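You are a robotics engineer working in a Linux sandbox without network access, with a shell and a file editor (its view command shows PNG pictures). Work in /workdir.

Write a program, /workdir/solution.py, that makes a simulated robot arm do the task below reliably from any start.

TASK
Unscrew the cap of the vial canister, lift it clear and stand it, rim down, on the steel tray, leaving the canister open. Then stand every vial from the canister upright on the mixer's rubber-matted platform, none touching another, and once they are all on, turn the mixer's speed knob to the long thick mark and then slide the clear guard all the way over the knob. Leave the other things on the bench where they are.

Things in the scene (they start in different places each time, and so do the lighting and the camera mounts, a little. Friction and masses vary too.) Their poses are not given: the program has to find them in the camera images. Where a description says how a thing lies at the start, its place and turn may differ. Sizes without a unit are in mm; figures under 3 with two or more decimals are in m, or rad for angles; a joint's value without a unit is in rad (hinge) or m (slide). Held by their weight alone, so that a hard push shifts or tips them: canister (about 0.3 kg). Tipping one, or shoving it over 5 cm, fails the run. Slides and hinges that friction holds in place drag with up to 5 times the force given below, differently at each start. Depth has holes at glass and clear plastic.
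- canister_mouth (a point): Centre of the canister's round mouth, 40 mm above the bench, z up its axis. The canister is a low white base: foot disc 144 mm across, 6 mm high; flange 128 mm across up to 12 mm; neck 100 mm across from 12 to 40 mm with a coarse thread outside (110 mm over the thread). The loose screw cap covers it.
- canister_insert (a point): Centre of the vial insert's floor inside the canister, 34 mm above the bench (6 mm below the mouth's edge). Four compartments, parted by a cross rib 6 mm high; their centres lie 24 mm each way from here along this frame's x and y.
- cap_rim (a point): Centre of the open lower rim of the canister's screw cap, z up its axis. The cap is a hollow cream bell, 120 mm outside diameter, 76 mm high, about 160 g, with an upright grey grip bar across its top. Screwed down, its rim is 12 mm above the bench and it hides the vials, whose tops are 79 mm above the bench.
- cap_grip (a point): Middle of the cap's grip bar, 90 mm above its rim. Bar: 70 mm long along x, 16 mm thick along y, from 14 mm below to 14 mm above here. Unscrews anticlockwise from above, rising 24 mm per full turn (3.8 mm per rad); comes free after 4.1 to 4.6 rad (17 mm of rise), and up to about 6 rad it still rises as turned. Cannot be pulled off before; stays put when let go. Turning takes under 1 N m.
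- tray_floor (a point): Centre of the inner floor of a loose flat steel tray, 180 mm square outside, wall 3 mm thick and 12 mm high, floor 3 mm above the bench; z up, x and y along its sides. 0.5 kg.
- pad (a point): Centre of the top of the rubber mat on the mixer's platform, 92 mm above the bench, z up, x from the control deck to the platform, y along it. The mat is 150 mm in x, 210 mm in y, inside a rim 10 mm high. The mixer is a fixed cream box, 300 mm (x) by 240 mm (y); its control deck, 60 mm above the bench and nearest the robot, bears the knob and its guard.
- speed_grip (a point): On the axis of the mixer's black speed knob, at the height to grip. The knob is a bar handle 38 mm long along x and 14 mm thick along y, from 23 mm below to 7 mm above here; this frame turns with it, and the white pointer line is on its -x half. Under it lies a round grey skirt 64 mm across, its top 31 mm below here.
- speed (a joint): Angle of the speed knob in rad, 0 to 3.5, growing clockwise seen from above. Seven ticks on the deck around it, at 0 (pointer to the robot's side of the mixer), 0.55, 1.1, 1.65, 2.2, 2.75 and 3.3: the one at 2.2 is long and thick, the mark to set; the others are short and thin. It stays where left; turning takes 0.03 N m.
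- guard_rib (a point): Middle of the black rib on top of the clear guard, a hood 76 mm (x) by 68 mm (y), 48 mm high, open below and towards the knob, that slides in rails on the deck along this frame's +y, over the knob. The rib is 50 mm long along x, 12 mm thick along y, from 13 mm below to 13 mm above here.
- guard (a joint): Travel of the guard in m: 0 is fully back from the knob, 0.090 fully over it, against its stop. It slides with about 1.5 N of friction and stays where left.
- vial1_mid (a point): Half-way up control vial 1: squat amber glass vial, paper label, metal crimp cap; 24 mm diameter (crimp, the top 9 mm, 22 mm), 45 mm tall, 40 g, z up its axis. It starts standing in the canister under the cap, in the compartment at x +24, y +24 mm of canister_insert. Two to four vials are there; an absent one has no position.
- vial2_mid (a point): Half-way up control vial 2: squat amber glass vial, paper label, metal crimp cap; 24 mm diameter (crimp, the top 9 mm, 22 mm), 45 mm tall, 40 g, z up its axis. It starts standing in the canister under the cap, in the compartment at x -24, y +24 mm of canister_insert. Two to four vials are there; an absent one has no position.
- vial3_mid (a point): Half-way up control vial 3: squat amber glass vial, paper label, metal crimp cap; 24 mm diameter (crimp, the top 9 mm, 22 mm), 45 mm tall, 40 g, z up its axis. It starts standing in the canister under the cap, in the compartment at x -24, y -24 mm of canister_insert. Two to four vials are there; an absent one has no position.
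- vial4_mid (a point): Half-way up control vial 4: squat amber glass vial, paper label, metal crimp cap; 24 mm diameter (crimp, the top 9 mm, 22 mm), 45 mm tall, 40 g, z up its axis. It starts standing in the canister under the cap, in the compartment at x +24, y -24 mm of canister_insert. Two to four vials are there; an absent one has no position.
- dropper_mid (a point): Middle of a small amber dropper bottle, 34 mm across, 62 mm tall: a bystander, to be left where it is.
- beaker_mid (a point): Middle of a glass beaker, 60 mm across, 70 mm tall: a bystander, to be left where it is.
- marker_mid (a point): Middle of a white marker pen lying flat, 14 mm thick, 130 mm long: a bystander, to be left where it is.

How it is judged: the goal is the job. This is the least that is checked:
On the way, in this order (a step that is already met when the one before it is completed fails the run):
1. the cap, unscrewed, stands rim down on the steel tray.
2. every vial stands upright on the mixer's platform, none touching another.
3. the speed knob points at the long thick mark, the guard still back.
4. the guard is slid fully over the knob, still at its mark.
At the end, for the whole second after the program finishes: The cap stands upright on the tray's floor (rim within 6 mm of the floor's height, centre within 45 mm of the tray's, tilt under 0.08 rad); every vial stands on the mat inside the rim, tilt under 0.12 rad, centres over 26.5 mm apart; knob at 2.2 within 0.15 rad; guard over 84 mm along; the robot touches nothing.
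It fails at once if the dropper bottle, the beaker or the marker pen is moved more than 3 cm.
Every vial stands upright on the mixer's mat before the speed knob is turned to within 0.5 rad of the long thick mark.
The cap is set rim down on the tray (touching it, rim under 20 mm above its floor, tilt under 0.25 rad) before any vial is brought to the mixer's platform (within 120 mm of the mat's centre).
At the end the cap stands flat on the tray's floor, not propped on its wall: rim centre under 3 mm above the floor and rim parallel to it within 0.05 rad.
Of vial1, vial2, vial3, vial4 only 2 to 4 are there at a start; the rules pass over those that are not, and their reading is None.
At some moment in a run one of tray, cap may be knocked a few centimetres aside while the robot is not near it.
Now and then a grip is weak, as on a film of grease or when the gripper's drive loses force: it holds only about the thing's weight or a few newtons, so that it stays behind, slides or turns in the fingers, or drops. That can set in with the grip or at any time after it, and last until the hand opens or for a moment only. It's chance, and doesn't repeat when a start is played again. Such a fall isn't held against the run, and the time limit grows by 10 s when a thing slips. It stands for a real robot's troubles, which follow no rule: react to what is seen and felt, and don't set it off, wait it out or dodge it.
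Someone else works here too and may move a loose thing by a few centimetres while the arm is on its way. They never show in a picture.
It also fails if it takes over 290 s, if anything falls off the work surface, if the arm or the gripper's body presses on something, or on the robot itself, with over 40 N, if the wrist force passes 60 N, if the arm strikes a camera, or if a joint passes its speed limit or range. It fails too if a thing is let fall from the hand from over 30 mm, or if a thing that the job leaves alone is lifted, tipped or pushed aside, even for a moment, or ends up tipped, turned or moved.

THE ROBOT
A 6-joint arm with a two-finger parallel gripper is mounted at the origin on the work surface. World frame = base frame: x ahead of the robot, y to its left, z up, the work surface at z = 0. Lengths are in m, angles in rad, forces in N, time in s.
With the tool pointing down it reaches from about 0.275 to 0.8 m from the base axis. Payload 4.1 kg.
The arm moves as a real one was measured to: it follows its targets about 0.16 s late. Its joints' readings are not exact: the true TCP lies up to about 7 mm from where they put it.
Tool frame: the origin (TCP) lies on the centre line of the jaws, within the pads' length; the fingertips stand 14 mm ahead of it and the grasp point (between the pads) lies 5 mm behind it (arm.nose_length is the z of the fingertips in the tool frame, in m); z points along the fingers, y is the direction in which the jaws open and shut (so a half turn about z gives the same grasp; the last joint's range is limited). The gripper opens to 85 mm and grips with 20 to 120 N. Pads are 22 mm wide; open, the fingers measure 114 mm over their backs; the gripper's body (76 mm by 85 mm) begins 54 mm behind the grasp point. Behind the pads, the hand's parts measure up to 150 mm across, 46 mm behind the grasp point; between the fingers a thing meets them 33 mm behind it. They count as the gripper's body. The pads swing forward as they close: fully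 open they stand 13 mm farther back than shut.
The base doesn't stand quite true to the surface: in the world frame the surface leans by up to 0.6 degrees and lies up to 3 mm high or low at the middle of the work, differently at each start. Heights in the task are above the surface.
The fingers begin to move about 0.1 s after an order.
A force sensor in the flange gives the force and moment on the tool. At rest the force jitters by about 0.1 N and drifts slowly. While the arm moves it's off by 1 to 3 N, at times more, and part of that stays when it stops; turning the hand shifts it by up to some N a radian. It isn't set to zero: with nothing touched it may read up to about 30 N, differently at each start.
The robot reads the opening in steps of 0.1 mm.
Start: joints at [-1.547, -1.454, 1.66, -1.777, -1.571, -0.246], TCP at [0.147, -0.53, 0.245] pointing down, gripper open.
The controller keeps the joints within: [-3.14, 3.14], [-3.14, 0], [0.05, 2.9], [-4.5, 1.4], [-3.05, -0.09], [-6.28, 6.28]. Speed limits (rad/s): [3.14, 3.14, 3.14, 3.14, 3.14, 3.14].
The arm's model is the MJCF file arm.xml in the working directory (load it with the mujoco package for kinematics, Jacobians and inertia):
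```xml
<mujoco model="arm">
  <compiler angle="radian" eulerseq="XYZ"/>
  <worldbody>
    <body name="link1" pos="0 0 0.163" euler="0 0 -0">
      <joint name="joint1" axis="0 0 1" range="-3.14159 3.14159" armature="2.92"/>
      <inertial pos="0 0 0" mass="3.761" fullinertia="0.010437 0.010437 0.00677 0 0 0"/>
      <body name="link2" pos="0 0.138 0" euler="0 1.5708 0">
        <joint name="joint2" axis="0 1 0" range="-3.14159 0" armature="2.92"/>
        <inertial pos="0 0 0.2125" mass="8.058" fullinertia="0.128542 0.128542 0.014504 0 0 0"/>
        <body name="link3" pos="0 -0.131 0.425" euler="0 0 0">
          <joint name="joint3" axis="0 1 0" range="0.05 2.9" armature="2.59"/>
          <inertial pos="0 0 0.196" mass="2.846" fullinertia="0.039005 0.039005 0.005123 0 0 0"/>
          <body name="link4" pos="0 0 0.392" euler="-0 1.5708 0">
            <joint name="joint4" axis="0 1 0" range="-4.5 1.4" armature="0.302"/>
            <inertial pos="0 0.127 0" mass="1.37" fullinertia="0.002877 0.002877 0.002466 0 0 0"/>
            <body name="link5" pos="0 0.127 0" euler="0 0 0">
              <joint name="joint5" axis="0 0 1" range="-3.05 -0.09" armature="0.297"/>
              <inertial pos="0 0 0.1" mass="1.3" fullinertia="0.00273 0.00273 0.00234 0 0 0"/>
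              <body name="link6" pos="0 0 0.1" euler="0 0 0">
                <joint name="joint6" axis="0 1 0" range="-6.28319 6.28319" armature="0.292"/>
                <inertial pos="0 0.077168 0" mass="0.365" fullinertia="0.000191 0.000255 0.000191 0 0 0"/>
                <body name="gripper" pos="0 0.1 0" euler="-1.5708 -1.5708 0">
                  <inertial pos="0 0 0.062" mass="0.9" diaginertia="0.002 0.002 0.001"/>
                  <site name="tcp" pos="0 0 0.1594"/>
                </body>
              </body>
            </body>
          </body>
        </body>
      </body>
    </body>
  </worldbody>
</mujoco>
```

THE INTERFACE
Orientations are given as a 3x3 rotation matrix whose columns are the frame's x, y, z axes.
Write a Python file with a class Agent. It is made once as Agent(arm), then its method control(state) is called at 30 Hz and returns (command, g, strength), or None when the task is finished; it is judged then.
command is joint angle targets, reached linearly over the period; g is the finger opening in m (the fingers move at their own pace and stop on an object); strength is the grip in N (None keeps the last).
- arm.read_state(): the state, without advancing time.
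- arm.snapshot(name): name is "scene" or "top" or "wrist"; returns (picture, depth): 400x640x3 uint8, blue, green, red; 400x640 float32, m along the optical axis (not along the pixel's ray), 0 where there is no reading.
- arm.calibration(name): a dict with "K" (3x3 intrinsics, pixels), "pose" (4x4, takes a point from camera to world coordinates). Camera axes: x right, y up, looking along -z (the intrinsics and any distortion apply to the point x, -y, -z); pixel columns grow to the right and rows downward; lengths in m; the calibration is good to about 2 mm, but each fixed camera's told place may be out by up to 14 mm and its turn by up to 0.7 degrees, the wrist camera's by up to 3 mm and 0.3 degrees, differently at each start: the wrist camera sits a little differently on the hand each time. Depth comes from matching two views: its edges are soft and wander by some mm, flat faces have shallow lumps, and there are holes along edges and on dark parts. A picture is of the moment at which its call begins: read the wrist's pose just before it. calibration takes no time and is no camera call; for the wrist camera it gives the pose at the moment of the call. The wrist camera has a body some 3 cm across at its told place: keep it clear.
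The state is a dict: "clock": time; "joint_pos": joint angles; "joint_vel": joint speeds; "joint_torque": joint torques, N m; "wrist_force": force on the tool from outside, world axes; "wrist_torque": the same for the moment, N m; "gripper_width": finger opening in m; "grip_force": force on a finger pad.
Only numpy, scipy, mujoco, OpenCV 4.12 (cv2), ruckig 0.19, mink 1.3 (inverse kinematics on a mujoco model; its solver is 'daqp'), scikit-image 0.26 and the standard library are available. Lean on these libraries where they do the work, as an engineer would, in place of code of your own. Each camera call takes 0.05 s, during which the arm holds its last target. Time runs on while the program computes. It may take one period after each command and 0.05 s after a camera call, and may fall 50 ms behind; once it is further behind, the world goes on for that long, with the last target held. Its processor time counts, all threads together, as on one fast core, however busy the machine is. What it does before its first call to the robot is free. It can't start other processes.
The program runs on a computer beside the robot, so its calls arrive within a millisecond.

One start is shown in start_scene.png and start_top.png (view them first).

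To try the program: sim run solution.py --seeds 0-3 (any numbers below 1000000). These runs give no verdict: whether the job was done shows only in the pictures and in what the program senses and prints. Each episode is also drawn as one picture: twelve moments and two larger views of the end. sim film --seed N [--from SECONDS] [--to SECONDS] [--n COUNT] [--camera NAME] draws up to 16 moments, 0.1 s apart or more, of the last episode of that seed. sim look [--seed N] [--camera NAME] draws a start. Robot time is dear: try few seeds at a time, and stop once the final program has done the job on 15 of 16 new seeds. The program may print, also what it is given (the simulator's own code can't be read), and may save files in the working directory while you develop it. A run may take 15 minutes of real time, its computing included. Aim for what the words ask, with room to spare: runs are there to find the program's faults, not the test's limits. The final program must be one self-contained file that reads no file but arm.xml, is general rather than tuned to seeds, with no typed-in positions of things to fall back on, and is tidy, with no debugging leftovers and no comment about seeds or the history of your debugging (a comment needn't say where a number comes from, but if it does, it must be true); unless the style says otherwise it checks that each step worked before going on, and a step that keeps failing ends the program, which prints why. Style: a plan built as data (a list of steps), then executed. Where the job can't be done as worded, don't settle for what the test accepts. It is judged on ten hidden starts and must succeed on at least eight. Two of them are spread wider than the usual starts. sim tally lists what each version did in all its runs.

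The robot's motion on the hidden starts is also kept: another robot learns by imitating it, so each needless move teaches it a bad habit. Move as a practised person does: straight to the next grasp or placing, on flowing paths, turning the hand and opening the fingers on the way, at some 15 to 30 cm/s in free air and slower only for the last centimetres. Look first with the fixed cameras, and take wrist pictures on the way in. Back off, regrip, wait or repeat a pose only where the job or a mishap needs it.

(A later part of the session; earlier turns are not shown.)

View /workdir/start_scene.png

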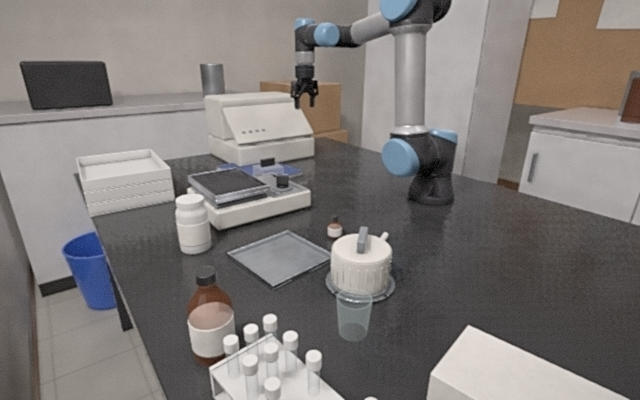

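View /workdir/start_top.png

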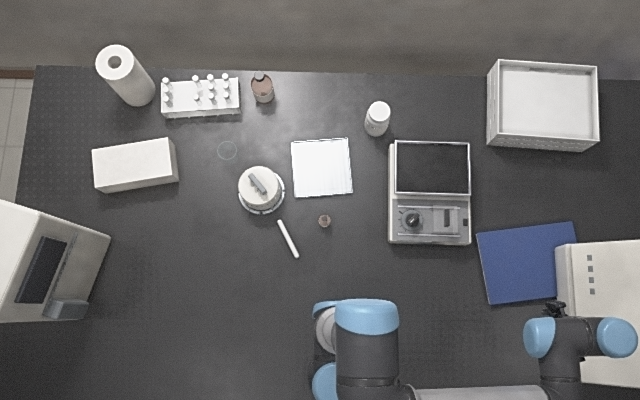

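```bash
cd /workdir; python - <<'E'
from rep import rep
rep('src/b_see.py',("    def bench_z",'''    def hide_fingers(self, tool, opening):
        """Forget the points that lie on the robot's own fingers."""
        x, y, z = cv2.split(cv2.transform(self.xyz, np.linalg.inv(tool)[:3]))
        fingers = ((np.abs(x) < 0.022) & (z < FINGERTIP + 0.003)
                   & (np.abs(y) > opening / 2 - 0.001) & (np.abs(y) < opening / 2 + 0.03 - z / 2))
        self.xyz[fingers] = self.height[fingers] = np.nan

    def bench_z'''),
("""        bars = [bar for bar in map(view.face, view.patches(on_bar)) if bar.measures(BAR_SIZE, 0.007)]
""","""        bars = [f for f in map(view.face, view.patches(on_bar)) if f.measures(BAR_SIZE, 0.007)]
"""),
("""    edges = edges[np.isfinite(edges) & (np.abs(view.flatten(view.height, grid, 0.08) - 0.08) < 0.03)]
""","""    on_mixer = np.abs(view.flatten(view.height, grid, 0.08) - 0.08) < 0.03
    edges = edges[np.isfinite(edges) & on_mixer]
"""),
("roughly, from the top camera: a platform with a lower deck before it.","roughly, from the top camera: a platform behind a lower deck."),
("""        _, score, _, cell = cv2.minMaxLoc(platform * np.roll(deck, round(DECK_OFFSET / grid.cell), 1))
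""","""        deck = np.roll(deck, round(DECK_OFFSET / grid.cell), axis=1)
        _, score, _, cell = cv2.minMaxLoc(platform * deck)
"""),
("The mat, near where it is expected. Along an edge whose ends are out of sight it stays put.","The mat, as near to where it is expected as the edges in sight allow."),
("""                and label.size[1] > crimp.size[1] and abs(""","""                and label.size[1] > crimp.size[1]
                and abs("""))
rep('src/c_move.py',("as near as the wrist allows to the present one","as near the present one as the wrist allows"))
rep('src/d_job.py',("""        self.bench = np.array([0, 0, view.bench_z""","""        view.hide_fingers(self.hand.tool, self.hand.width)
        self.bench = np.array([0, 0, view.bench_z"""),
("""        rib = nearest(view.tops(RIB_TOP, RIB_SIZE, self.knob.xy, 0.17), self.rib.xy, 0.11)
        self.knob, self.rib = knob or self.knob, rib or self.rib
""","""        self.knob = knob or self.knob
        rail = self.knob.xy, self.knob.xy - GUARD_TRAVEL * axes(self.mat.yaw)[:, 1]
        rib = next((top for top in view.tops(RIB_TOP, RIB_SIZE, self.knob.xy, 0.13)
                    if distance_to_segment(top.xy, *rail) < 0.015), None)
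        self.rib = rib or self.rib
"""),
("""        self.mount_error = wrist_camera_error(calibration['K'], mount, self.arm.snapshot('wrist')[1])
""","""        _, depth = self.arm.snapshot('wrist')
        self.mount_error = wrist_camera_error(calibration['K'], mount, depth)
"""),
("[(*vial.point, VIAL_WIDTH / 2) for vial in self.placed + self.waiting + self.astray]","[(*v.point, VIAL_WIDTH / 2) for v in self.placed + self.waiting + self.astray]"),
("""        things = self.obstacles()
        inside = np.abs((things[:, :2] - self.mat.xy) @ axes(self.mat.yaw)) < np.add(PLATFORM_SIZE, 0.04) / 2
""","""        things, frame = self.obstacles(), axes(self.mat.yaw)
        inside = np.abs((things[:, :2] - self.mat.xy) @ frame) < np.add(PLATFORM_SIZE, 0.04) / 2
"""),("PLATFORM_SIZE @ axes(self.mat.yaw).T","PLATFORM_SIZE @ frame.T"),
("""        return MARGIN + max(obstacles[gaps < radius, 2].max(initial=self.bench[2] + GLASS_TOP) + hang
""","""        glass = self.bench[2] + GLASS_TOP
        return MARGIN + max(obstacles[gaps < radius, 2].max(initial=glass) + hang
"""),
("""            vial = nearest(seen, goal[:2], 0.02 if nearest(self.waiting, goal[:2], 0.02) else np.inf)
""","""            still_there = nearest(self.waiting, goal[:2], 0.02)
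            vial = nearest(seen, goal[:2], 0.02 if still_there else np.inf)
"""),
("""        obstacles = np.vstack([nearby, [0, 0, self.bench[2] - 0.005, 2.0], self.obstacles(but_near=vial.xy)])
""","""        bench = (0, 0, self.bench[2] - 0.005, np.inf)
        obstacles = np.vstack([nearby, bench, self.obstacles(but_near=vial.xy)])
"""),
("""            return Grasp(pose_at(xy, pick.pose[2] - vial.z + VIAL_WIDTH + view.bench_z(place) + 0.004,
                                 hand.unwound(pick.pose[3] + turn, xy), axes(turn) @ pick.pose[4:]),
                         pick.width)
""","""            z = pick.pose[2] - vial.z + VIAL_WIDTH + view.bench_z(place) + 0.004
            yaw = hand.unwound(pick.pose[3] + turn, xy)
            return Grasp(pose_at(xy, z, yaw, axes(turn) @ pick.pose[4:]), pick.width)
"""),
("        turns = np.arange(12) * np.pi / 6\n","        turns, spots = np.arange(12) * np.pi / 6, self.free_spots()[:2]\n"),("for spot in self.free_spots()[:2]","for spot in spots"),
("""            later = hand.roomiest([self.lying_grasp(Face(xy, view.bench_z(xy) + VIAL_WIDTH, yaw), 2, 0.7)
                                   for xy in places for yaw in turns[::2]],
""","""            lies = [Face(xy, view.bench_z(xy) + VIAL_WIDTH, yaw)
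                    for xy in places for yaw in turns[::2]]
            later = hand.roomiest([self.lying_grasp(lie, 2, 0.7) for lie in lies],
"""),
("self.clearance, None if self.rib_seen else look, 'guard', 0.04)","self.clearance, None if self.rib_seen else look, 'guard',\n                            look_from=0.04)"))
rep('src/z_dev.py',("        n=s.n\n","        n=s.n\n        if norm(h.force-h.usual_force)>25 and not getattr(s,'hot',0): s.hot=1;_log('## force')\n"))
E
sh build.sh; python smoke.py | tail -1; sed -n '1,60p' solution.py; cat src/c_move.py src/d_job.py
```

```bash
cd /workdir; sed -n '255,400p' src/c_move.py; sed -n '1,270p' src/d_job.py
```

```text
ticks 326
"""Open the vial canister, load the mixer, set its speed and close its guard.

The job is the list PLAN at the end of this file. The fixed cameras give the layout, wrist
pictures taken on the way in give each exact goal, and every step checks its own result.
Units are m, rad, N and s.
"""
from dataclasses import dataclass
from itertools import permutations
from typing import Callable

import cv2
import mink
import mujoco
import numpy as np
import ruckig
from numpy.linalg import norm
from scipy.spatial.distance import cdist
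from scipy.spatial.transform import Rotation

cv2.setNumThreads(1)

# The things. Heights are above the bench, the cap's above its own rim.
CAP_RADIUS, CAP_TOP, CAP_SEAT = 0.060, 0.076, 0.012
BAR_SIZE, BAR_TOP = (0.070, 0.016), 0.104
THREAD_PITCH, THREAD_TURN = 0.024 / (2 * np.pi), 5.15
THREAD_PLAY, FOOT_TOP = 0.0009, 0.006
TRAY_SIDE, TRAY_FLOOR, TRAY_PLAY = 0.177, 0.003, 0.027
VIAL_WIDTH, VIAL_HEIGHT, CRIMP_WIDTH = 0.024, 0.045, 0.022
FEWEST_VIALS, MOST_VIALS = 2, 4
LABEL_AT, CRIMP_AT = 0.016, 0.0405      # their middles, from the vial's base
INSERT_FLOOR, COMPARTMENT_RADIUS = 0.034, 0.024 * np.sqrt(2)
MIXER_WIDTH, DECK_TOP, DECK_OFFSET = 0.240, 0.060, 0.150    # offset: deck's middle to mat's
PLATFORM_SIZE, MAT_TOP = (0.164, 0.222), 0.092
KNOB_SIZE, KNOB_TOP, KNOB_MARK, KNOB_RANGE = (0.038, 0.014), 0.104, 2.2, 3.5
RIB_SIZE, RIB_TOP, GUARD_TRAVEL = (0.050, 0.012), 0.136, 0.090
GUARD_TOP, GUARD_RADIUS = 0.108, 0.051
FLOORS = (0.0, INSERT_FLOOR + 0.003, DECK_TOP, MAT_TOP)     # where a vial can come to rest
GLASS_TOP = 0.075           # glassware does not show in depth, so nothing is carried lower
MAT_SPOTS = [(x, y) for y in (-0.035, 0.04, -0.07, 0.07, 0.0) for x in (0.035, -0.035)]

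# The robot.
DT = 1 / 30
FINGERTIP = 0.014           # ahead of the TCP
KNUCKLE_FACE = 0.0169       # tool x of the finger links' faces that the wrist camera sees
PAD_FACE = 0.043            # tool y of the open pads' faces
EDGE_BIAS = 0.0005          # soft depth edges draw a top face this far towards the wrist camera
HAND_OUTLINE = [(0.045, FINGERTIP), (0.080, -0.035), (0.115, -0.105)]   # radius, depth below TCP
LEANING_OUTLINE = [(0.22, 0.045), (0.34, 0.0)]
HAND_BALLS = [(0, 0.05, -0.052, 0.022), (0, -0.05, -0.052, 0.022), (0, 0, -0.085, 0.046),
              (0, 0, -0.13, 0.045), (0, 0, -0.19, 0.045), (0.086, 0.021, -0.129, 0.025)]
GRIP_PRELOAD = 0.0004       # closing pads press a thing down by this much
WRIST_RANGE = 6.1
BASE_KEEP_OUT, REACH = 0.32, 0.82
SPEED, LIFT_SPEED, TURN_SPEED, CREEP = 0.28, 0.20, 1.9, 0.014
BUMP_FORCE = 27.0
MARGIN = 0.014              # air left under whatever is flown over


class Mishap(Exception):
    """A step did not do what it should; the message says why."""
# ---------------------------------------------------------------------------- moving

def pose_at(xy, z, yaw, lean=(0.0, 0.0)):
    """A pose of the hand: pointing down with its x axis along `yaw`, then leant over.

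    `lean` points to where the wrist leans, and its length is the angle.
    """
    return np.array([*xy, z, yaw, *lean])


def steadied(goal, better, slack):
    """The better goal, without its sideways change if that is too small to matter."""
    return np.r_[goal[:2], better[2:]] if norm(better[:2] - goal[:2]) < slack else better


def orientation(pose):
    lean = Rotation.from_rotvec([-pose[5], pose[4], 0])
    return (lean * Rotation.from_euler('ZX', [pose[3], np.pi])).as_matrix()


class Track:
    """Jerk-limited motion of a few coordinates towards a target that may change at any time."""

    def __init__(self, position, acceleration, jerk):
        count = len(position)
        self.generator = ruckig.Ruckig(count, DT)
        self.input, self.output = ruckig.InputParameter(count), ruckig.OutputParameter(count)
        self.input.max_acceleration, self.input.max_jerk = acceleration, jerk
        self.rest_at(position)

    def rest_at(self, position):
        self.input.current_position = list(position)
        self.input.current_velocity = self.input.current_acceleration = [0.0] * len(position)
        self.aim(position, [1.0] * len(position))
        self.time_left = 0.0

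    def aim(self, target, speeds, end_speed=0.0):
        self.input.target_position, self.input.max_velocity = list(target), list(speeds)
        self.input.target_velocity = [end_speed] * len(target)
        self.input.synchronization = ruckig.Synchronization.Phase
        self.time_left = np.inf

    def advance(self):
        try:
            self.generator.update(self.input, self.output)
        except ruckig.RuckigError:
            self.input.synchronization = ruckig.Synchronization.No
            self.generator.update(self.input, self.output)
        self.output.pass_to_input(self.input)
        self.time_left = max(self.output.trajectory.duration - self.output.time, 0.0)
        return self.output.new_position


@dataclass
class Load:
    """What the fingers hold: its width between them, its radius, how far it hangs below the TCP."""
    name: str
    width: float
    radius: float
    hang: float
    shaken: bool = False        # the grip has faltered since `hang` was measured


@dataclass
class Grasp:
    """A pose of the hand round a thing of some width."""
    pose: np.ndarray
    width: float

    @property
    def opening(self):
        return self.width + 0.016


def hand_balls(grasp):
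    """Balls round the open hand and its camera: rows of x, y, z, radius."""
    fingers = [(x, side * (grasp.opening / 2 + radius - 0.003), z, radius)
               for side in (-1, 1) for x in (-0.005, 0.005)
               for z, radius in ((0.005, 0.007), (-0.01, 0.009), (-0.028, 0.012))]
    balls = np.array(HAND_BALLS + fingers)
    return np.c_[balls[:, :3] @ orientation(grasp.pose).T + grasp.pose[:3], balls[:, 3]]


def gap(balls, cylinders):
    """The least distance between balls and upright cylinders."""
    beside = np.maximum(cdist(balls[:, :2], cylinders[:, :2]) - cylinders[:, 3], 0)
    over = np.maximum(balls[:, 2:3] - cylinders[:, 2], 0)
    return (np.sqrt((beside ** 2 + over ** 2).min(axis=1)) - balls[:, 3]).min()


def leans(*poses):
    return any(norm(pose[4:]) > 0.3 for pose in poses)


class Hand:
    """Arm and gripper. The moves are generators that yield one command per control period."""

    LEVEL = [0, 1, 3, 4, 5]     # all of a pose but its height

    def __init__(self):
        model = mujoco.MjModel.from_xml_path('arm.xml')
        self.commanded, self.measured, self.trial = (mink.Configuration(model) for _ in range(3))
        self.limits = [mink.ConfigurationLimit(model),
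                       mink.VelocityLimit(model, {f'joint{n}': 2.8 for n in range(1, 7)})]
        self.task = mink.FrameTask('tcp', 'site', position_cost=1.0, orientation_cost=0.5)
        self.opening, self.strength = 0.085, 40.0
        self.pose = self.load = None

    def sense(self, state):
        self.width, self.squeeze = state['gripper_width'], state['grip_force']
        self.force = np.array(state['wrist_force'])
        self.measured.update(state['joint_pos'])
        self.tool = self.measured.get_transform_frame_to_world('tcp', 'site').as_matrix()
        if self.pose is None:
            q = state['joint_pos']
            self.commanded.update(q)
            self.pose = pose_at(self.xy, self.z, q[0] - q[5])
            self.level = Track(self.pose[self.LEVEL], [0.9, 0.9, 6, 3, 3], [7, 7, 40, 20, 20])
            self.lift = Track(self.pose[2:3], [1.2], [12])
            self.usual_force = self.force.copy()
        if self.load and not self.firm:
            self.load.shaken = True
        self.usual_force += (self.force - self.usual_force) * DT / 1.5

    @property
    def firm(self):
        return self.squeeze > 0.5 * self.strength

    @property
    def xy(self):
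        return self.tool[:2, 3]

    @property
    def z(self):
        return self.tool[2, 3]

    def steer(self, configuration, pose, steps, period):
        """Move a joint configuration towards a pose, within the joints' ranges and speeds."""
        self.task.set_target(mink.SE3.from_rotation_and_translation(
            mink.SO3.from_matrix(orientation(pose)), pose[:3]))
        for _ in range(steps):
            velocity = mink.solve_ik(configuration, [self.task], period, 'daqp', damping=1e-6,
                                     limits=self.limits)
            configuration.integrate_inplace(velocity, period)

    def wrist_balls(self, pose):
        """Balls round the wrist joints at a pose, or None if the arm cannot well take it."""
        self.trial.update(self.commanded.q)
        self.steer(self.trial, pose, 14, 0.15)
        if norm(self.task.compute_error(self.trial)) > 1e-3 or not 0.5 < self.trial.q[2] < 2.6:
            return None
        return np.array([[*self.trial.data.body(f'link{n}').xpos, 0.07] for n in (4, 5, 6)])

    def roomiest(self, grasps, obstacles):
        """The grasp with most room round hand and wrist and least way to go; None if none fits."""
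        def merit(grasp):
            return min(gap(hand_balls(grasp), obstacles), 0.008)

        def effort(grasp):
            return 1e-4 * norm((grasp.pose - self.pose) * [10, 10, 0, 1, 2, 2])

        ranked = sorted(((merit(grasp), grasp) for grasp in grasps),
                        key=lambda entry: effort(entry[1]) - entry[0])
        for room, grasp in ranked[:40]:
            wrist = self.wrist_balls(grasp.pose) if room > 0.001 else None
            if wrist is not None and gap(wrist, obstacles) > 0.005:
                return grasp
        return None

    def tick(self, height=None):
        """One control period. Raises a Mishap on a bump or when the load is lost."""
        push = self.force - self.usual_force
        if norm(push) > BUMP_FORCE:
            yield from self.give_way(push)
            raise Mishap('the hand bumped into something')
        if self.load and abs(self.width - self.load.width) > 0.007:
            name, self.load = self.load.name, None
            raise Mishap(f'the {name} slipped')
        yield self.command(height)

    def give_way(self, push):
        self.halt()
        goal = self.pose + np.r_[0.004 * push / norm(push), 0, 0, 0]
        self.aim_level(goal)
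        self.aim_height(goal[2])
        for _ in range(round(0.5 / DT)):
            yield self.command()

    def command(self, height=None):
        """The next command. height(pose), if given, ties the height to the rest of the pose."""
        self.pose[self.LEVEL] = self.level.advance()
        if height:
            self.lift.rest_at([height(self.pose)])
        self.pose[2:3] = self.lift.advance()
        self.steer(self.commanded, self.pose, 2, DT / 2)
        return self.commanded.q.copy(), self.opening, self.strength

    def aim_level(self, goal, speed=SPEED):
        way = np.abs(goal[:2] - self.pose[:2])
        share = way.max() / norm(way) if norm(way) > 1e-4 else 1.0
        turn_speed = 1.1 if leans(self.pose, goal) else TURN_SPEED
        self.level.aim(goal[self.LEVEL], [speed * share] * 2 + [turn_speed, 0.6, 0.6])

    def aim_height(self, z, speed=LIFT_SPEED, end_speed=0.0):
        self.lift.aim([z], [speed], end_speed)

    def halt(self):
        """Stop where the arm is now, which is short of where it was last sent."""
        self.pose[:3] = self.tool[:3, 3]
        self.level.rest_at(self.pose[self.LEVEL])
        self.lift.rest_at(self.pose[2:3])

    def brake(self):
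        goal = self.pose.copy()
        goal[self.LEVEL] += 0.23 * np.array(self.level.input.current_velocity)
        self.aim_level(goal)
        self.aim_height(goal[2] + 0.14 * self.lift.input.current_velocity[0])

    def wait(self, seconds, until=lambda: False):
        for _ in range(round(seconds / DT)):
            if until():
                return
            yield from self.tick()

    def finish(self, until=lambda: False):
        """Go on to where the hand is aimed."""
        while (self.level.time_left or self.lift.time_left) and not until():
            yield from self.tick()

    def can_turn_to(self, yaw, xy, spare=0.0):
        shoulder = bearing(xy) - np.arcsin(min(0.134 / norm(xy), 1.0))
        return abs(shoulder - yaw) < WRIST_RANGE - spare

    def yaw_for(self, bar, turn=0.0, near=None):
        """The handiest yaw along a bar that leaves the wrist room for a further turn."""
        near = self.pose[3] if near is None else near
        yaws = [yaw for yaw in wrap(bar.yaw) + np.pi * np.arange(-3, 4)
                if self.can_turn_to(yaw, bar.xy) and self.can_turn_to(yaw + turn, bar.xy)]
        return min(yaws, key=lambda yaw: abs(yaw - near))

    def within_range(self, xy):
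        """The present yaw, or the nearest to it that the wrist allows at another place."""
        yaw = self.pose[3]
        while not self.can_turn_to(yaw, xy):
            yaw -= 0.1 * np.sign(yaw)
        return yaw

    def unwound(self, yaw, xy):
        """The same yaw, give or take whole turns, as near the present one as the wrist allows."""
        yaws = [y for y in wrap(yaw) + 2 * np.pi * np.arange(-1, 2) if self.can_turn_to(y, xy, 0.8)]
        return min(yaws, key=lambda y: abs(y - self.pose[3]))

    def round_base(self, goal):
        """The goal, or while the robot's base is in the way, a pose on the tangent past it."""
        here = self.pose[:2]
        keep_out = min(BASE_KEEP_OUT, norm(here) - 0.01, norm(goal[:2]) - 0.01)
        if distance_to_segment(np.zeros(2), here, goal[:2]) > keep_out:
            return goal
        side = np.sign(wrap(bearing(goal) - bearing(here)))
        course = heading(bearing(-here) - side * np.arcsin(keep_out / norm(here)))
        return np.r_[here + course * norm(goal[:2] - here), goal[2:]]

    def fly(self, goal, clearance, look=None, what='', look_from=0.0, land_speed=0.0, rough=False):
        """Up, across and down to the goal in one sweep.

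        clearance(a, b) is the lowest safe height between two poses. look(goal) takes a picture
        and gives a better goal, or None; it is called as the goal comes into sight and again just
        before the hand goes in, from `look_from` above the goal. The hand does not start down
        towards a `rough` goal until it has seen it.
        """
        under_way = descending = False
        glanced = sure = look is None
        aimed, misses, pause, vantage = None, 0, 0, goal[2] + look_from
        while True:
            here, z = self.pose[:2], self.pose[2]
            climb = self.lift.input.current_velocity[0]
            floor = max(clearance(self.pose, goal), goal[2])
            if not under_way:
                way = goal[:2] - here
                first_part = np.r_[here + way * 0.05 / max(norm(way), 0.05), goal[2:]]
                under_way = z + 0.08 * climb > clearance(self.pose, first_part) - 0.002
            if under_way:
                target = self.round_base(goal)
                if target is not aimed:
                    self.aim_level(aimed := target)
< truncated lines 347-731 >
...          self.waiting = [other for other in self.waiting if norm(other.xy - hand.xy) > 0.02]
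            self.take_stock()
            raise
        hang = VIAL_HEIGHT - self.VIAL_BITE
        yield from hand.grip(Load('vial', VIAL_WIDTH, VIAL_WIDTH / 2, hang), 25)
        self.waiting = [other for other in self.waiting if other is not vial]

    def not_placed(self, vials):
        return [vial for vial in vials if not nearest(self.placed, vial.xy, 0.015)]

    def free_spots(self):
        """The places on the mat, best first: clear of other vials, and the far ones early."""
        spots = [self.mat.xy + axes(self.mat.yaw) @ offset for offset in MAT_SPOTS]
        return sorted(spots, key=lambda xy: -min([norm(xy - v.xy) for v in self.placed] + [0.055]))

    def held_vial_hang(self, view):
        """How far the vial's base is below the TCP."""
        hand = self.hand
        crimp = view.xyz[view.within(hand.xy, 0.008) & (np.abs(view.xyz[..., 2] - hand.z) < 0.025)]
        return hand.z - np.median(crimp[:, 2]) + VIAL_HEIGHT if len(crimp) > 50 else hand.load.hang

    def stand_vial_on_mat(self):
        hand = self.hand
        if not hand.load:
            return
        yaw, origin = hand.pose[3], Face(hand.xy, hand.z + self.VIAL_BITE)
        if not self.waiting and self.knob_seen:
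            yaw = hand.yaw_for(self.knob, self.knob_turn())

        def over_spot():
            z = self.mat.z + hand.load.hang + self.HOVER
            return pose_at(self.free_spots()[0], z, yaw, self.lean)

        def look(goal):
            view = self.wrist_view()
            hand.load.hang = self.held_vial_hang(view)
            mat = find_mat(view, self.mat)
            if mat is None:
                return None
            self.mat = mat
            self.look_at_deck(view)
            return steadied(goal, over_spot(), 0.008)

        try:
            yield from hand.fly(over_spot(), self.clearance, look, 'mat', land_speed=CREEP)
            yield from hand.touch_down(self.HOVER + 0.0004)
            yield from hand.release(self.VIAL_OPENING)
        finally:
            if not hand.load:
                self.astray.append(origin if norm(hand.xy - origin.xy) < 0.01
                                   else Face(hand.xy, hand.z + self.VIAL_BITE))
        view = self.wrist_view()
        vial = nearest(find_vials(view, MAT_TOP, hand.xy, 0.04), hand.xy, 0.012)
        if vial is None:
            raise Mishap('the vial does not stand on the mat')
        self.count_in(vial, view)

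    def count_in(self, vial, view):
        """Note that a vial stands on the mat, and check that those put there before still do."""
        self.astray.pop()
        seen = find_vials(view, MAT_TOP, self.mat.xy, 0.13)
        gone = [other for other in self.placed
                if not nearest(seen, other.xy, 0.02) and view.sees_past(other.point)]
        self.astray += gone
        self.placed = [other for other in self.placed if other not in gone] + [vial]
        if not (self.waiting or self.astray):
            self.waiting = self.vials_from_afar()
        self.take_stock()

    def take_stock(self):
        """With no vial left to fetch, all are on the mat, or else one has to be searched for."""
        if not (self.waiting or self.astray):
            self.loaded = len(self.placed) >= self.vial_count
            self.astray = [] if self.loaded else [Face(self.canister, 0.0)]

    # ---- a vial that has fallen

    def search_at(self, xy):
        """(view, vial, upright) for a stray vial at rest near this place, or None."""
        hand, before = self.hand, None
        over = xy - 0.03 * heading(hand.pose[3])
        over *= np.clip(norm(over), BASE_KEEP_OUT, REACH - 0.04) / norm(over)
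        goal = pose_at(over, 0.0, hand.within_range(over), self.lean)
        goal[2] = max(self.clearance(goal, goal) + 0.03, 0.17)
        yield from hand.fly(goal, self.clearance)
        for _ in range(15):
            view = self.wrist_view()
            self.look_at_deck(view)
            known = self.placed + self.waiting + [self.knob, self.rib]
            standing = [vial for floor in FLOORS for vial in find_vials(view, floor, xy, 0.3)
                        if not nearest(known, vial.xy, 0.02) and stands_on(view, vial, floor)]
            lying = [vial for floor in FLOORS for vial in find_lying_vials(view, floor, xy, 0.3)]
            vial = nearest(standing + lying, xy, np.inf)
            if vial is None:
                return None
            if vial in standing or before and norm(vial.xy - before.xy) < 0.0015:
                return view, vial, vial in standing
            before = vial
            yield from hand.wait(0.3)
        return None

    def search(self, xy):
        """Look where the vial was lost, where the fixed cameras see new amber, then around."""
        found = yield from self.search_at(xy)
        if found:
            return found
        places = [place for camera, earlier in self.first_pictures.items()
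                  for place in find_new_amber(self.fixed_view(camera), earlier)
                  if not nearest(self.placed + self.waiting, place, 0.035)
                  and norm(place - self.cap.xy) > CAP_RADIUS + 0.005]
        around = [xy - 0.14 * heading(self.hand.pose[3] + side) for side in (-0.7, 0.7, np.pi)]
        for place in sorted(places, key=lambda place: norm(place - xy))[:3] + around:
            if found := (yield from self.search_at(place)):
                return found
        raise Mishap('the fallen vial is not to be seen')

    def retrieve_vials(self):
        """Bring each stray vial onto the mat, or among the waiting ones if it stands elsewhere."""
        for _ in range(8):
            if not self.astray or self.hand.load:
                return
            view, vial, upright = yield from self.search(self.astray[-1].xy)
            self.astray[-1] = vial
            if not upright:
                yield from self.pick_up_lying(vial, view)
            elif vial.height > MAT_TOP + 0.035 and not nearest(self.placed, vial.xy, 0.035):
                self.count_in(vial, view)
            else:
                self.waiting.append(self.astray.pop())
        raise Mishap('the fallen vial will not stand up')

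    def lying_grasp(self, vial, quarter_turns, lean):
        """A grasp of a lying vial, across it or end to end, leant about the line of the jaws."""
        yaw = vial.yaw + quarter_turns * np.pi / 2
        end_to_end = quarter_turns % 2
        lowest_corner = FINGERTIP * np.cos(lean) + 0.011 * abs(np.sin(lean))
        xy = vial.xy + (0.0 if end_to_end else 0.004) * heading(vial.yaw)
        pose = pose_at(xy, vial.z - VIAL_WIDTH + 0.0035 + lowest_corner, self.hand.unwound(yaw, xy),
                       lean * heading(vial.yaw + end_to_end * np.pi / 2))
        return Grasp(pose, VIAL_HEIGHT if end_to_end else VIAL_WIDTH)

    def pick_up_lying(self, vial, view):
        """Stand a lying vial on the mat, or else lay it where there is room to do so.

        The hand takes it leaning towards the crimp, and leans the other way to put it down.
        """
        hand = self.hand
        nearby, bare_places = find_surroundings(view, vial)
        bench = (0, 0, self.bench[2] - 0.005, np.inf)
        obstacles = np.vstack([nearby, bench, self.obstacles(but_near=vial.xy)])
        base = np.r_[vial.xy - heading(vial.yaw) * VIAL_HEIGHT / 2, vial.z - VIAL_WIDTH / 2]

        def standing(pick, spot, turn):
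            lean = norm(pick.pose[4:]) - np.pi / 2
            pose = pose_at(spot, self.mat.z, hand.unwound(pick.pose[3] + turn, spot),
                           lean * heading(vial.yaw + turn))
            pose[:3] -= orientation(pose) @ orientation(pick.pose).T @ (base - pick.pose[:3])
            return Grasp(pose, pick.width)

        def laid(pick, place, turn):
            xy = place + axes(turn) @ (pick.pose[:2] - vial.xy)
            z = pick.pose[2] - vial.z + VIAL_WIDTH + view.bench_z(place) + 0.004
            yaw = hand.unwound(pick.pose[3] + turn, xy)
            return Grasp(pose_at(xy, z, yaw, axes(turn) @ pick.pose[4:]), pick.width)

        turns, spots = np.arange(12) * np.pi / 6, self.free_spots()[:2]
        for lean in (0.7, 0.5):
            pick = hand.roomiest([self.lying_grasp(vial, q, lean) for q in (0, 2)], obstacles)
            put = pick and hand.roomiest([standing(pick, spot, turn) for spot in spots
                                          for turn in turns], self.obstacles_at_mat())
            if put:
                break
        else:
            pick = hand.roomiest([self.lying_grasp(vial, q, lean) for q in range(4)
                                  for lean in (0.0, 0.35, -0.35, 0.6, -0.6)], obstacles)
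            places = sorted((xy for xy in bare_places if 0.38 < norm(xy) < 0.72),
                            key=lambda xy: norm(xy - vial.xy))[:12]
            lies = [Face(xy, view.bench_z(xy) + VIAL_WIDTH, yaw)
                    for xy in places for yaw in turns[::2]]
            later = hand.roomiest([self.lying_grasp(lie, 2, 0.7) for lie in lies],
                                  obstacles + [0, 0, 0, 0.008])
            if not (pick and later):
                raise Mishap('there is no room to take hold of the fallen vial')
            put = laid(pick, later.pose[:2], bearing(later.pose[4:]) - vial.yaw)

        hand.opening = pick.opening
        yield from hand.fly(pick.pose + [0, 0, 0.005, 0, 0, 0], self.clearance, land_speed=0.007)
        yield from hand.touch_down(0.005, 0.007)
        yield from hand.grip(Load('vial', pick.width, VIAL_HEIGHT / 2, VIAL_HEIGHT - 0.015), 35)
        try:
            yield from hand.fly(put.pose + [0, 0, 0.008, 0, 0, 0], self.clearance, land_speed=0.007)
            yield from hand.touch_down(0.012, 0.007)
            yield from hand.release(put.opening)
        finally:
            hand.load = None
            self.astray[-1] = Face(hand.xy, min(hand.z, put.pose[2]) + 0.02)

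    # ---- the mixer's controls

    def knob_turn(self):
        """The turn, anticlockwise, that brings the pointer to the long mark."""
        return self.mat.yaw - KNOB_MARK - self.knob.yaw

    def look_at_deck(self, view=None):
        """The knob and the guard's rib, each None unless it is in plain sight."""
        view = view or self.wrist_view()
        knob = find_knob(view, self.knob.xy, self.mat.yaw)
        self.knob = knob or self.knob
        rail = self.knob.xy, self.knob.xy - GUARD_TRAVEL * axes(self.mat.yaw)[:, 1]
        rib = next((top for top in view.tops(RIB_TOP, RIB_SIZE, self.knob.xy, 0.13)
                    if distance_to_segment(top.xy, *rail) < 0.015), None)
        self.rib = rib or self.rib
        self.knob_seen |= knob is not None
        self.rib_seen |= rib is not None
        return knob, rib

    def set_knob(self):
        hand = self.hand

        def grasp(near_yaw=None):
            return pose_at(self.knob.xy, self.knob.z - self.KNOB_BITE,
                           hand.yaw_for(self.knob, self.knob_turn(), near_yaw), self.lean)

        hand.opening = self.BAR_OPENING
        yield from hand.fly(grasp(), self.clearance,
                            lambda goal: self.look_at_deck()[0] and grasp(goal[3]), 'knob', 0.075)
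        yield from hand.grip(Load('knob', KNOB_SIZE[1], 0.0, 0.0), 20)
        hand.aim_level(hand.pose + [0, 0, 0, self.knob_turn(), 0, 0])
        try:
            yield from hand.finish()
            yield from hand.wait(0.1)
        finally:
            hand.load = None
        yield from hand.release(self.BAR_OPENING)
        if not self.look_at_deck()[0] or abs(self.knob_turn()) > 0.08:
            raise Mishap('the knob is not seen to point at the mark')
        self.knob_set = True

    def close_guard(self):
        """Straddle the rib and push it along with one finger until the guard meets its stop."""
        hand, along = self.hand, axes(self.mat.yaw)[:, 1]

        def straddle(near_yaw=None):
            return pose_at(self.rib.xy, self.rib.z - self.RIB_BITE,
                           hand.yaw_for(Face(self.rib.xy, 0, self.mat.yaw), near=near_yaw),
                           self.lean)

        def look(goal):
            return self.look_at_deck()[1] and straddle(goal[3])

        hand.opening = self.RIB_OPENING
        yield from hand.fly(straddle(), self.clearance, None if self.rib_seen else look, 'guard',
                            look_from=0.04)
        self.rib_seen = False
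        start = hand.pose.copy()
        stroke = (self.knob.xy - self.rib.xy) @ along + (hand.width - RIB_SIZE[1]) / 2
        hand.aim_level(start + np.r_[along * (stroke - 0.004), 0, 0, 0, 0], 0.12)
        yield from hand.finish()
        sliding = hand.force[:2] @ along
        hand.aim_level(start + np.r_[along * (stroke + 0.008), 0, 0, 0, 0], 0.012)
        yield from hand.finish(until=lambda: sliding - hand.force[:2] @ along > 7)
        hand.halt()
        hand.aim_level(hand.pose - np.r_[along * 0.006, 0, 0, 0, 0])
        yield from hand.wait(0.12)
        yield from self.withdraw()
        if not self.look_at_deck()[1] or (self.knob.xy - self.rib.xy) @ along > 0.003:
            raise Mishap('the guard is not seen to be fully over the knob')
        self.guard_closed = True


# ---------------------------------------------------------------------------- the plan

@dataclass(frozen=True)
class Step:
    """Actions that are done in turn, over and over, until `done` holds."""
    name: str
    actions: tuple
    done: Callable
    tries: int = 4


MOVE_CAP = (Job.grip_cap, Job.unscrew_cap, Job.stand_cap_on_tray)
MOVE_VIAL = (Job.retrieve_vials, Job.pick_vial, Job.stand_vial_on_mat)
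PLAN = [
    Step('survey the bench', (Job.survey,), lambda job: job.surveyed),
    Step('open the canister', MOVE_CAP, lambda job: job.cap_placed),
    Step('load the vials', MOVE_VIAL, lambda job: job.loaded),
    Step('set the speed', (Job.set_knob,), lambda job: job.knob_set),
    Step('close the guard', (Job.close_guard,), lambda job: job.guard_closed),
    Step('leave the cap flat on the tray', MOVE_CAP + (Job.withdraw,), Job.cap_still_on_tray),
]


def execute(plan, job):
    for step in plan:
        failures = 0
        while failures or not step.done(job):
            try:
                if failures:
                    yield from job.recover()
                for action in step.actions:
                    yield from action(job)
                failures = 0
            except Mishap as mishap:
                failures += 1
                if failures == step.tries:
                    print(f'Stopped, could not {step.name}: {mishap}.')
                    return
                print(f'Trying again to {step.name}: {mishap}.')
    print('Done.')


class Agent:
    def __init__(self, arm):
        self.job = Job(arm)
        self.commands = execute(PLAN, self.job)

    def control(self, state):
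        self.job.hand.sense(state)
        return next(self.commands, None)
```

```text
        here = self.pose[:2]
        keep_out = min(BASE_KEEP_OUT, norm(here) - 0.01, norm(goal[:2]) - 0.01)
        if distance_to_segment(np.zeros(2), here, goal[:2]) > keep_out:
            return goal
        side = np.sign(wrap(bearing(goal) - bearing(here)))
        course = heading(bearing(-here) - side * np.arcsin(keep_out / norm(here)))
        return np.r_[here + course * norm(goal[:2] - here), goal[2:]]

    def fly(self, goal, clearance, look=None, what='', look_from=0.0, land_speed=0.0, rough=False):
        """Up, across and down to the goal in one sweep.

        clearance(a, b) is the lowest safe height between two poses. look(goal) takes a picture
        and gives a better goal, or None; it is called as the goal comes into sight and again just
        before the hand goes in, from `look_from` above the goal. The hand does not start down
        towards a `rough` goal until it has seen it.
        """
        under_way = descending = False
        glanced = sure = look is None
        aimed, misses, pause, vantage = None, 0, 0, goal[2] + look_from
        while True:
            here, z = self.pose[:2], self.pose[2]
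            climb = self.lift.input.current_velocity[0]
            floor = max(clearance(self.pose, goal), goal[2])
            if not under_way:
                way = goal[:2] - here
                first_part = np.r_[here + way * 0.05 / max(norm(way), 0.05), goal[2:]]
                under_way = z + 0.08 * climb > clearance(self.pose, first_part) - 0.002
            if under_way:
                target = self.round_base(goal)
                if target is not aimed:
                    self.aim_level(aimed := target)
            if descending:
                self.aim_height(goal[2], end_speed=-land_speed)
            else:
                self.aim_height(floor if sure else max(floor, vantage))
            yield from self.tick()
            if descending and sure and not self.lift.time_left:
                if land_speed or not self.level.time_left:
                    return
            if not under_way:
                continue

            pause -= 1
            time_to_floor = (z - floor) / LIFT_SPEED + 0.13 * (1 + climb / LIFT_SPEED)
            if (sure or not (misses or rough)) and self.level.time_left <= max(time_to_floor, 0):
                descending = True
            ahead, aside = (goal[:2] - self.xy) @ axes(bearing(self.tool[:2, 0]))
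            off = np.hypot(ahead, aside)
            last_moment = descending and climb < -0.1 and z < floor + 0.005
            if not sure and pause <= 0 and (off < (0.007 if misses else 0.022) or last_moment):
                better, glanced = look(goal), True
                if better is None:
                    # A finger may hide it until the hand is right above; then try from higher up.
                    vantage, pause = (z + 0.04, 16) if misses else (z + 0.14 * climb, 2)
                    descending, misses = False, misses + 1
                    if misses > 3:
                        raise NotSeen(f'the {what} is not where it was expected')
                else:
                    descending &= norm(better[:2] - goal[:2]) < 0.008
                    descending &= norm(better[3:] - goal[3:]) < 0.15
                    goal, sure = better, True
            elif not glanced and off > 0.06 and (-0.02 < ahead < 0.10 and abs(aside) < 0.12
                                                 or self.load and off < 0.2):
                better, glanced = look(goal), True
                if better is not None:
                    goal, descending, rough = better, False, False
            elif self.load and self.load.shaken and pause <= 0:
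                better, self.load.shaken, pause = look(goal), False, 9
                goal = goal if better is None else better

    def rise(self, z):
        self.aim_height(max(z, self.pose[2]))
        yield from self.finish()

    def screw(self, turn, pitch, lead):
        """Turn anticlockwise along a helix that starts `lead` above the hand."""
        start = self.pose.copy()
        self.aim_level(start + pose_at(start[4:] * pitch * turn, 0, turn))
        while self.level.time_left:
            yield from self.tick(lambda pose: start[2] + lead + pitch * (pose[3] - start[3]))

    def grip(self, load, strength):
        self.opening, self.strength = 0.0, strength
        yield from self.wait(0.8, until=lambda: self.firm and self.width < load.width + 0.001)
        if abs(self.width - load.width) > 0.004 or not self.firm:
            raise Mishap(f'the fingers have no firm hold of the {load.name}')
        self.load = load

    def release(self, opening):
        self.load, self.opening = None, opening
        yield from self.wait(0.8, until=lambda: self.width > opening - 0.006)

    def touch_down(self, reach, speed=CREEP):
        """Creep down, by `reach` at most, until the load is felt to stand."""
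        self.aim_height(self.pose[2] - reach, speed)
        felt = [self.force[2]]

        def stands():
            felt.append(self.force[2])
            return felt[-1] - np.median(felt[-12:]) > 3.5

        yield from self.wait(reach / speed + 0.13, until=stands)
        if stands():
            self.lift.rest_at([self.z])


# ---------------------------------------------------------------------------- the job

class Job:
    """What is known of the bench, and the actions that the plan is made of."""

    CAP_BITE, VIAL_BITE, KNOB_BITE, RIB_BITE = 0.008, 0.015, 0.006, 0.004   # TCP below the top
    BAR_OPENING, VIAL_OPENING, RIB_OPENING = 0.042, 0.044, 0.032
    HOVER = 0.003       # a load is flown to this far above its place, and creeps from there

    def __init__(self, arm):
        self.arm, self.hand = arm, Hand()
        self.mount_error = np.zeros(3)
        self.shift = {'top': np.zeros(2), 'scene': np.zeros(2)}
        self.surveyed = self.opened = self.cap_placed = self.loaded = False
        self.knob_seen = self.rib_seen = self.knob_set = self.guard_closed = False
        self.waiting, self.placed, self.astray = [], [], []
        self.vial_count = FEWEST_VIALS
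        self.bench, self.lean = np.zeros(3), np.zeros(2)

    # ---- pictures

    def fixed_view(self, camera):
        calibration = self.arm.calibration(camera)
        pose = np.array(calibration['pose'])
        pose[:2, 3] += self.shift[camera]
        return View(calibration['K'], pose, *self.arm.snapshot(camera), close=False)

    def wrist_view(self):
        """A wrist picture. Over the mixer too little bench shows, so its last level is kept."""
        over_mixer = min(norm(self.hand.xy - part.xy) for part in (self.mat, self.knob)) < 0.13
        calibration = self.arm.calibration('wrist')
        pose = np.array(calibration['pose'])
        pose[:3, 3] -= self.hand.tool[:3, :3] @ self.mount_error
        view = View(calibration['K'], pose, *self.arm.snapshot('wrist'), close=True,
                    bench=self.bench if over_mixer else None)
        view.hide_fingers(self.hand.tool, self.hand.width)
        self.bench = np.array([0, 0, view.bench_z(self.hand.xy)])
        return view

    def survey(self):
        """Find the cap, the tray, the mixer and whatever else stands on the bench."""
        top, scene = self.fixed_view('top'), self.fixed_view('scene')
        in_reach = np.zeros(2), REACH
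        self.first_sight = {'top': find_far_cap(top, *in_reach),
                            'scene': find_far_cap(scene, *in_reach)}
        self.cap = self.first_sight['top'] or self.first_sight['scene']
        self.tray = find_tray(top, *in_reach) or find_tray(scene, *in_reach)
        mixer = find_mixer(top)
        for name, thing in (('cap', self.cap), ('tray', self.tray), ('mixer', mixer)):
            if thing is None:
                raise Mishap(f'the {name} is not to be seen')
        self.mat, self.knob = mixer
        self.rib = Face(self.knob.xy - axes(self.mat.yaw)[:, 1] * GUARD_TRAVEL, RIB_TOP)
        self.cap.z, self.mat.z, self.knob.z = CAP_SEAT + BAR_TOP, MAT_TOP, KNOB_TOP
        self.canister = self.cap.xy
        self.first_pictures = {'top': top.picture, 'scene': scene.picture}
        self.clutter = find_clutter(top, self.canister)

        calibration = self.arm.calibration('wrist')
        mount = np.linalg.inv(self.hand.tool) @ calibration['pose']
        _, depth = self.arm.snapshot('wrist')
        self.mount_error = wrist_camera_error(calibration['K'], mount, depth)
        self.surveyed = True
        yield from self.hand.tick()

    def align_fixed_cameras(self):
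        """Take out the fixed cameras' errors, now that the wrist camera has seen the same cap."""
        for camera, cap in self.first_sight.items():
            if cap and norm(self.cap.xy - cap.xy) < 0.03:
                self.shift[camera] = self.cap.xy - cap.xy
        for thing in (self.tray, self.mat, self.knob, self.rib):
            thing.xy = thing.xy + self.shift['top']
        self.clutter[:, :2] += self.shift['top']
        self.mat.z = self.bench[2] + MAT_TOP - self.lean @ (self.mat.xy - self.cap.xy)
        self.first_sight = {}

    # ---- getting about

    def obstacles(self, but_near=None):
        """Everything on the bench as upright cylinders: rows of x, y, top, radius.

        They are drawn generously, so round `but_near` they make way for a closer look.
        """
        level = self.bench[2]
        things = [(*self.knob.point, 0.02), (*self.rib.point, 0.026),
                  (*self.canister, level + INSERT_FLOOR + VIAL_HEIGHT, 0.05)]
        things += [(*v.point, VIAL_WIDTH / 2) for v in self.placed + self.waiting + self.astray]
        if not (self.hand.load and self.hand.load.name == 'cap'):
            things += [(*self.cap.point, 0.036),
                       (*self.cap.xy, self.cap.z - BAR_TOP + CAP_TOP, CAP_RADIUS)]
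        things = np.vstack([self.clutter + [0, 0, level, 0], things])
        if but_near is not None:
            things = things[norm(things[:, :2] - but_near, axis=1) - things[:, 3] > 0.05]
        return np.vstack([things, (*self.rib.xy, level + GUARD_TOP, GUARD_RADIUS)])

    def obstacles_at_mat(self):
        """The obstacles, with the platform as its bare rim."""
        things, frame = self.obstacles(), axes(self.mat.yaw)
        inside = np.abs((things[:, :2] - self.mat.xy) @ frame) < np.add(PLATFORM_SIZE, 0.04) / 2
        things = things[~inside.all(axis=1) | (things[:, 2] > self.mat.z + 0.03)]
        square = np.array([(s, t) for s in (-0.5, 0.5) for t in np.linspace(-0.5, 0.5, 25)])
        rim = self.mat.xy + np.vstack([square, square[:, ::-1]]) * PLATFORM_SIZE @ frame.T
        return np.vstack([things, [(*xy, self.mat.z + 0.012, 0.008) for xy in rim]])

    def clearance(self, a, b):
        """The lowest TCP height at which hand and load pass over everything between two poses."""
        obstacles, load = self.obstacles(), self.hand.load
        gaps = distance_to_segment(obstacles[:, :2], a[:2], b[:2]) - obstacles[:, 3]
        outline = LEANING_OUTLINE if leans(a, b) else HAND_OUTLINE
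        outline = outline + ([(load.radius + 0.01, load.hang)] if load else [])
        glass = self.bench[2] + GLASS_TOP
        return MARGIN + max(obstacles[gaps < radius, 2].max(initial=glass) + hang
                            for radius, hang in outline)

    def withdraw(self):
        yield from self.hand.rise(self.clearance(self.hand.pose, self.hand.pose) + 0.02)

    def recover(self):
        """After a mishap: come to rest and, unless they still hold something, open the fingers."""
        hand = self.hand
        hand.brake()
        if not hand.load:
            yield from hand.release(max(hand.opening, hand.width + 0.012, self.BAR_OPENING))
        yield from hand.finish()

    # ---- the cap

    def turn_left(self):
        """How far the cap must yet be turned, going by how far it has risen."""
        rise = self.cap.height - BAR_TOP - CAP_SEAT
        if norm(self.cap.xy - self.canister) > 0.015:
            return 0.0
        return np.clip(THREAD_TURN - (rise - 0.001) / THREAD_PITCH, 0.0, THREAD_TURN)

    def cap_grasp(self, near_yaw=None):
        yaw = self.hand.yaw_for(self.cap, self.turn_left(), near_yaw)
        goal = pose_at(self.cap.xy, self.cap.z, yaw, -np.arctan(self.cap.slope))
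        goal[:3] += orientation(goal)[:, 2] * self.CAP_BITE
        return goal

    def grip_cap(self):
        hand = self.hand
        if hand.load:
            return

        def look(goal):
            cap = find_cap(self.wrist_view(), goal[:2])
            if cap is None:
                return None
            self.cap = cap
            if not self.opened:
                self.canister, self.lean = cap.xy, -cap.slope
            return self.cap_grasp(goal[3])

        hand.opening = self.BAR_OPENING
        try:
            yield from hand.fly(self.cap_grasp(), self.clearance, look, 'cap', look_from=0.11,
                                rough=True)
        except Mishap:
            for camera in ('scene', 'top'):
                self.cap = find_far_cap(self.fixed_view(camera), np.zeros(2), REACH) or self.cap
            raise
        if self.first_sight:
            self.align_fixed_cameras()
        yield from hand.grip(Load('cap', BAR_SIZE[1], CAP_RADIUS, BAR_TOP - self.CAP_BITE), 35)

    def unscrew_cap(self):
        """Turn the cap off, then ease it up and see that the canister stays behind.

        The canister is loose, so the hand bears the cap's weight and keeps it within the thread's
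        play. It rises a little less than the thread, which leaves room for the canister to creep.
        """
        hand, turn = self.hand, self.turn_left()
        if turn < 0.1:
            return
        on_flank = self.cap.height > CAP_SEAT + BAR_TOP + 0.001
        yield from hand.screw(turn, 0.94 * THREAD_PITCH, GRIP_PRELOAD + on_flank * THREAD_PLAY)
        hand.aim_height(hand.pose[2] + 0.016, 0.08, end_speed=0.06)
        yield from hand.finish()
        foot, lid = foot_and_lid_heights(self.wrist_view(), hand.xy, hand.pose[3])
        raised, sag = foot - FOOT_TOP, hand.z - self.bench[2] - lid + CAP_TOP - hand.load.hang
        self.cap.height = lid - raised - CAP_TOP + BAR_TOP
        if raised < 0.002 and sag < 0.003 and hand.firm:
            return
        if raised >= 0.002:
            hand.aim_height(hand.z - raised + 0.003, 0.08)
            yield from hand.finish()
            yield from hand.touch_down(0.005, 0.007)
        hand.brake()
        yield from hand.release(self.BAR_OPENING)
        raise Mishap('the cap has not come away')

    def held_cap_hang(self, view):
        """How far the lowest point of the cap's rim is below the TCP."""
        hand = self.hand
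        lid_z = hand.z - (BAR_TOP - CAP_TOP - self.CAP_BITE)
        points = view.xyz[view.within(hand.xy, 0.055) & (np.abs(view.xyz[..., 2] - lid_z) < 0.025)]
        if len(points) < 2000:
            return hand.load.hang
        plane = fit_plane(points, view.noise, 0.5)
        tilt = max(norm(plane[:2] - view.bench[:2]) - 0.01, 0.0)
        return hand.z - plane @ np.r_[hand.xy, 1] + CAP_TOP + CAP_RADIUS * tilt

    def stand_cap_on_tray(self):
        hand, over_wall = self.hand, 0.02

        def over_tray():
            z = self.bench[2] + TRAY_FLOOR + hand.load.hang + over_wall
            return pose_at(self.tray.xy, z, hand.within_range(self.tray.xy), self.lean)

        def look(goal):
            view = self.wrist_view()
            hand.load.hang = self.held_cap_hang(view)
            tray = find_tray(view, goal[:2], 0.07)
            if tray is None:
                return None
            self.tray = tray
            return steadied(goal, over_tray(), 0.007)

        try:
            yield from hand.fly(over_tray(), self.clearance, look, 'tray', land_speed=0.04)
            # The tray is loose: look once more while the rim is still above its wall.
            goal = look(hand.pose)
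            goal = (over_tray() if goal is None else goal) - [0, 0, over_wall - self.HOVER, 0, 0, 0]
            yield from hand.fly(goal, lambda a, b: goal[2] + 0.011, land_speed=CREEP)
            yield from hand.touch_down(self.HOVER + 0.0004)
        finally:
            self.opened = True
            self.cap = Face(hand.xy, min(self.cap.z, hand.z + self.CAP_BITE), hand.pose[3],
                            height=self.cap.height)
        yield from hand.release(self.BAR_OPENING)
        cap = find_cap(self.wrist_view(), hand.xy)
        if cap and (norm(cap.slope) > 0.04 or abs(cap.height - BAR_TOP - TRAY_FLOOR) > 0.003):
            self.cap = cap
            raise Mishap('the cap does not stand flat on the tray')
        self.cap_placed = True

    def cap_still_on_tray(self):
        """False if the fixed cameras show that the cap has been knocked onto the tray's wall."""
        if norm(self.hand.xy - self.cap.xy) < 0.1:
            return self.cap_placed
        sights = []
        for camera in ('top', 'scene'):
            view = self.fixed_view(camera)
            cap, tray = find_far_cap(view, self.cap.xy, 0.1), find_tray(view, self.tray.xy, 0.07)
            if cap and tray:
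                offset = np.abs((cap.xy - tray.xy) @ axes(tray.yaw)).max()
                if offset < TRAY_PLAY - 0.004:
                    return True
                sights.append((offset, cap.height))
                self.cap, self.tray = cap, tray
        if sights:
            offset, height = sights[0][0], sights[-1][1]    # best seen from above, from the side
            self.cap_placed = offset < TRAY_PLAY + 0.003 and height < TRAY_FLOOR + BAR_TOP + 0.0025
        return self.cap_placed

    # ---- the vials

    def vials_from_afar(self):
        """The vials that a fixed camera sees in the canister."""
        for camera in ('top', 'scene'):
            vials = find_vials(self.fixed_view(camera), INSERT_FLOOR, self.canister, 0.07)
            if vials:
                top = INSERT_FLOOR + VIAL_HEIGHT
                return [Face(vial.xy, self.bench[2] + top, height=top) for vial in vials]
        return []

    def vial_grasp(self, vial, near_yaw):
        """The grasp with the least turn that keeps the fingers clear of the other compartments."""
        others = [other.xy for other in self.waiting if other is not vial]
```

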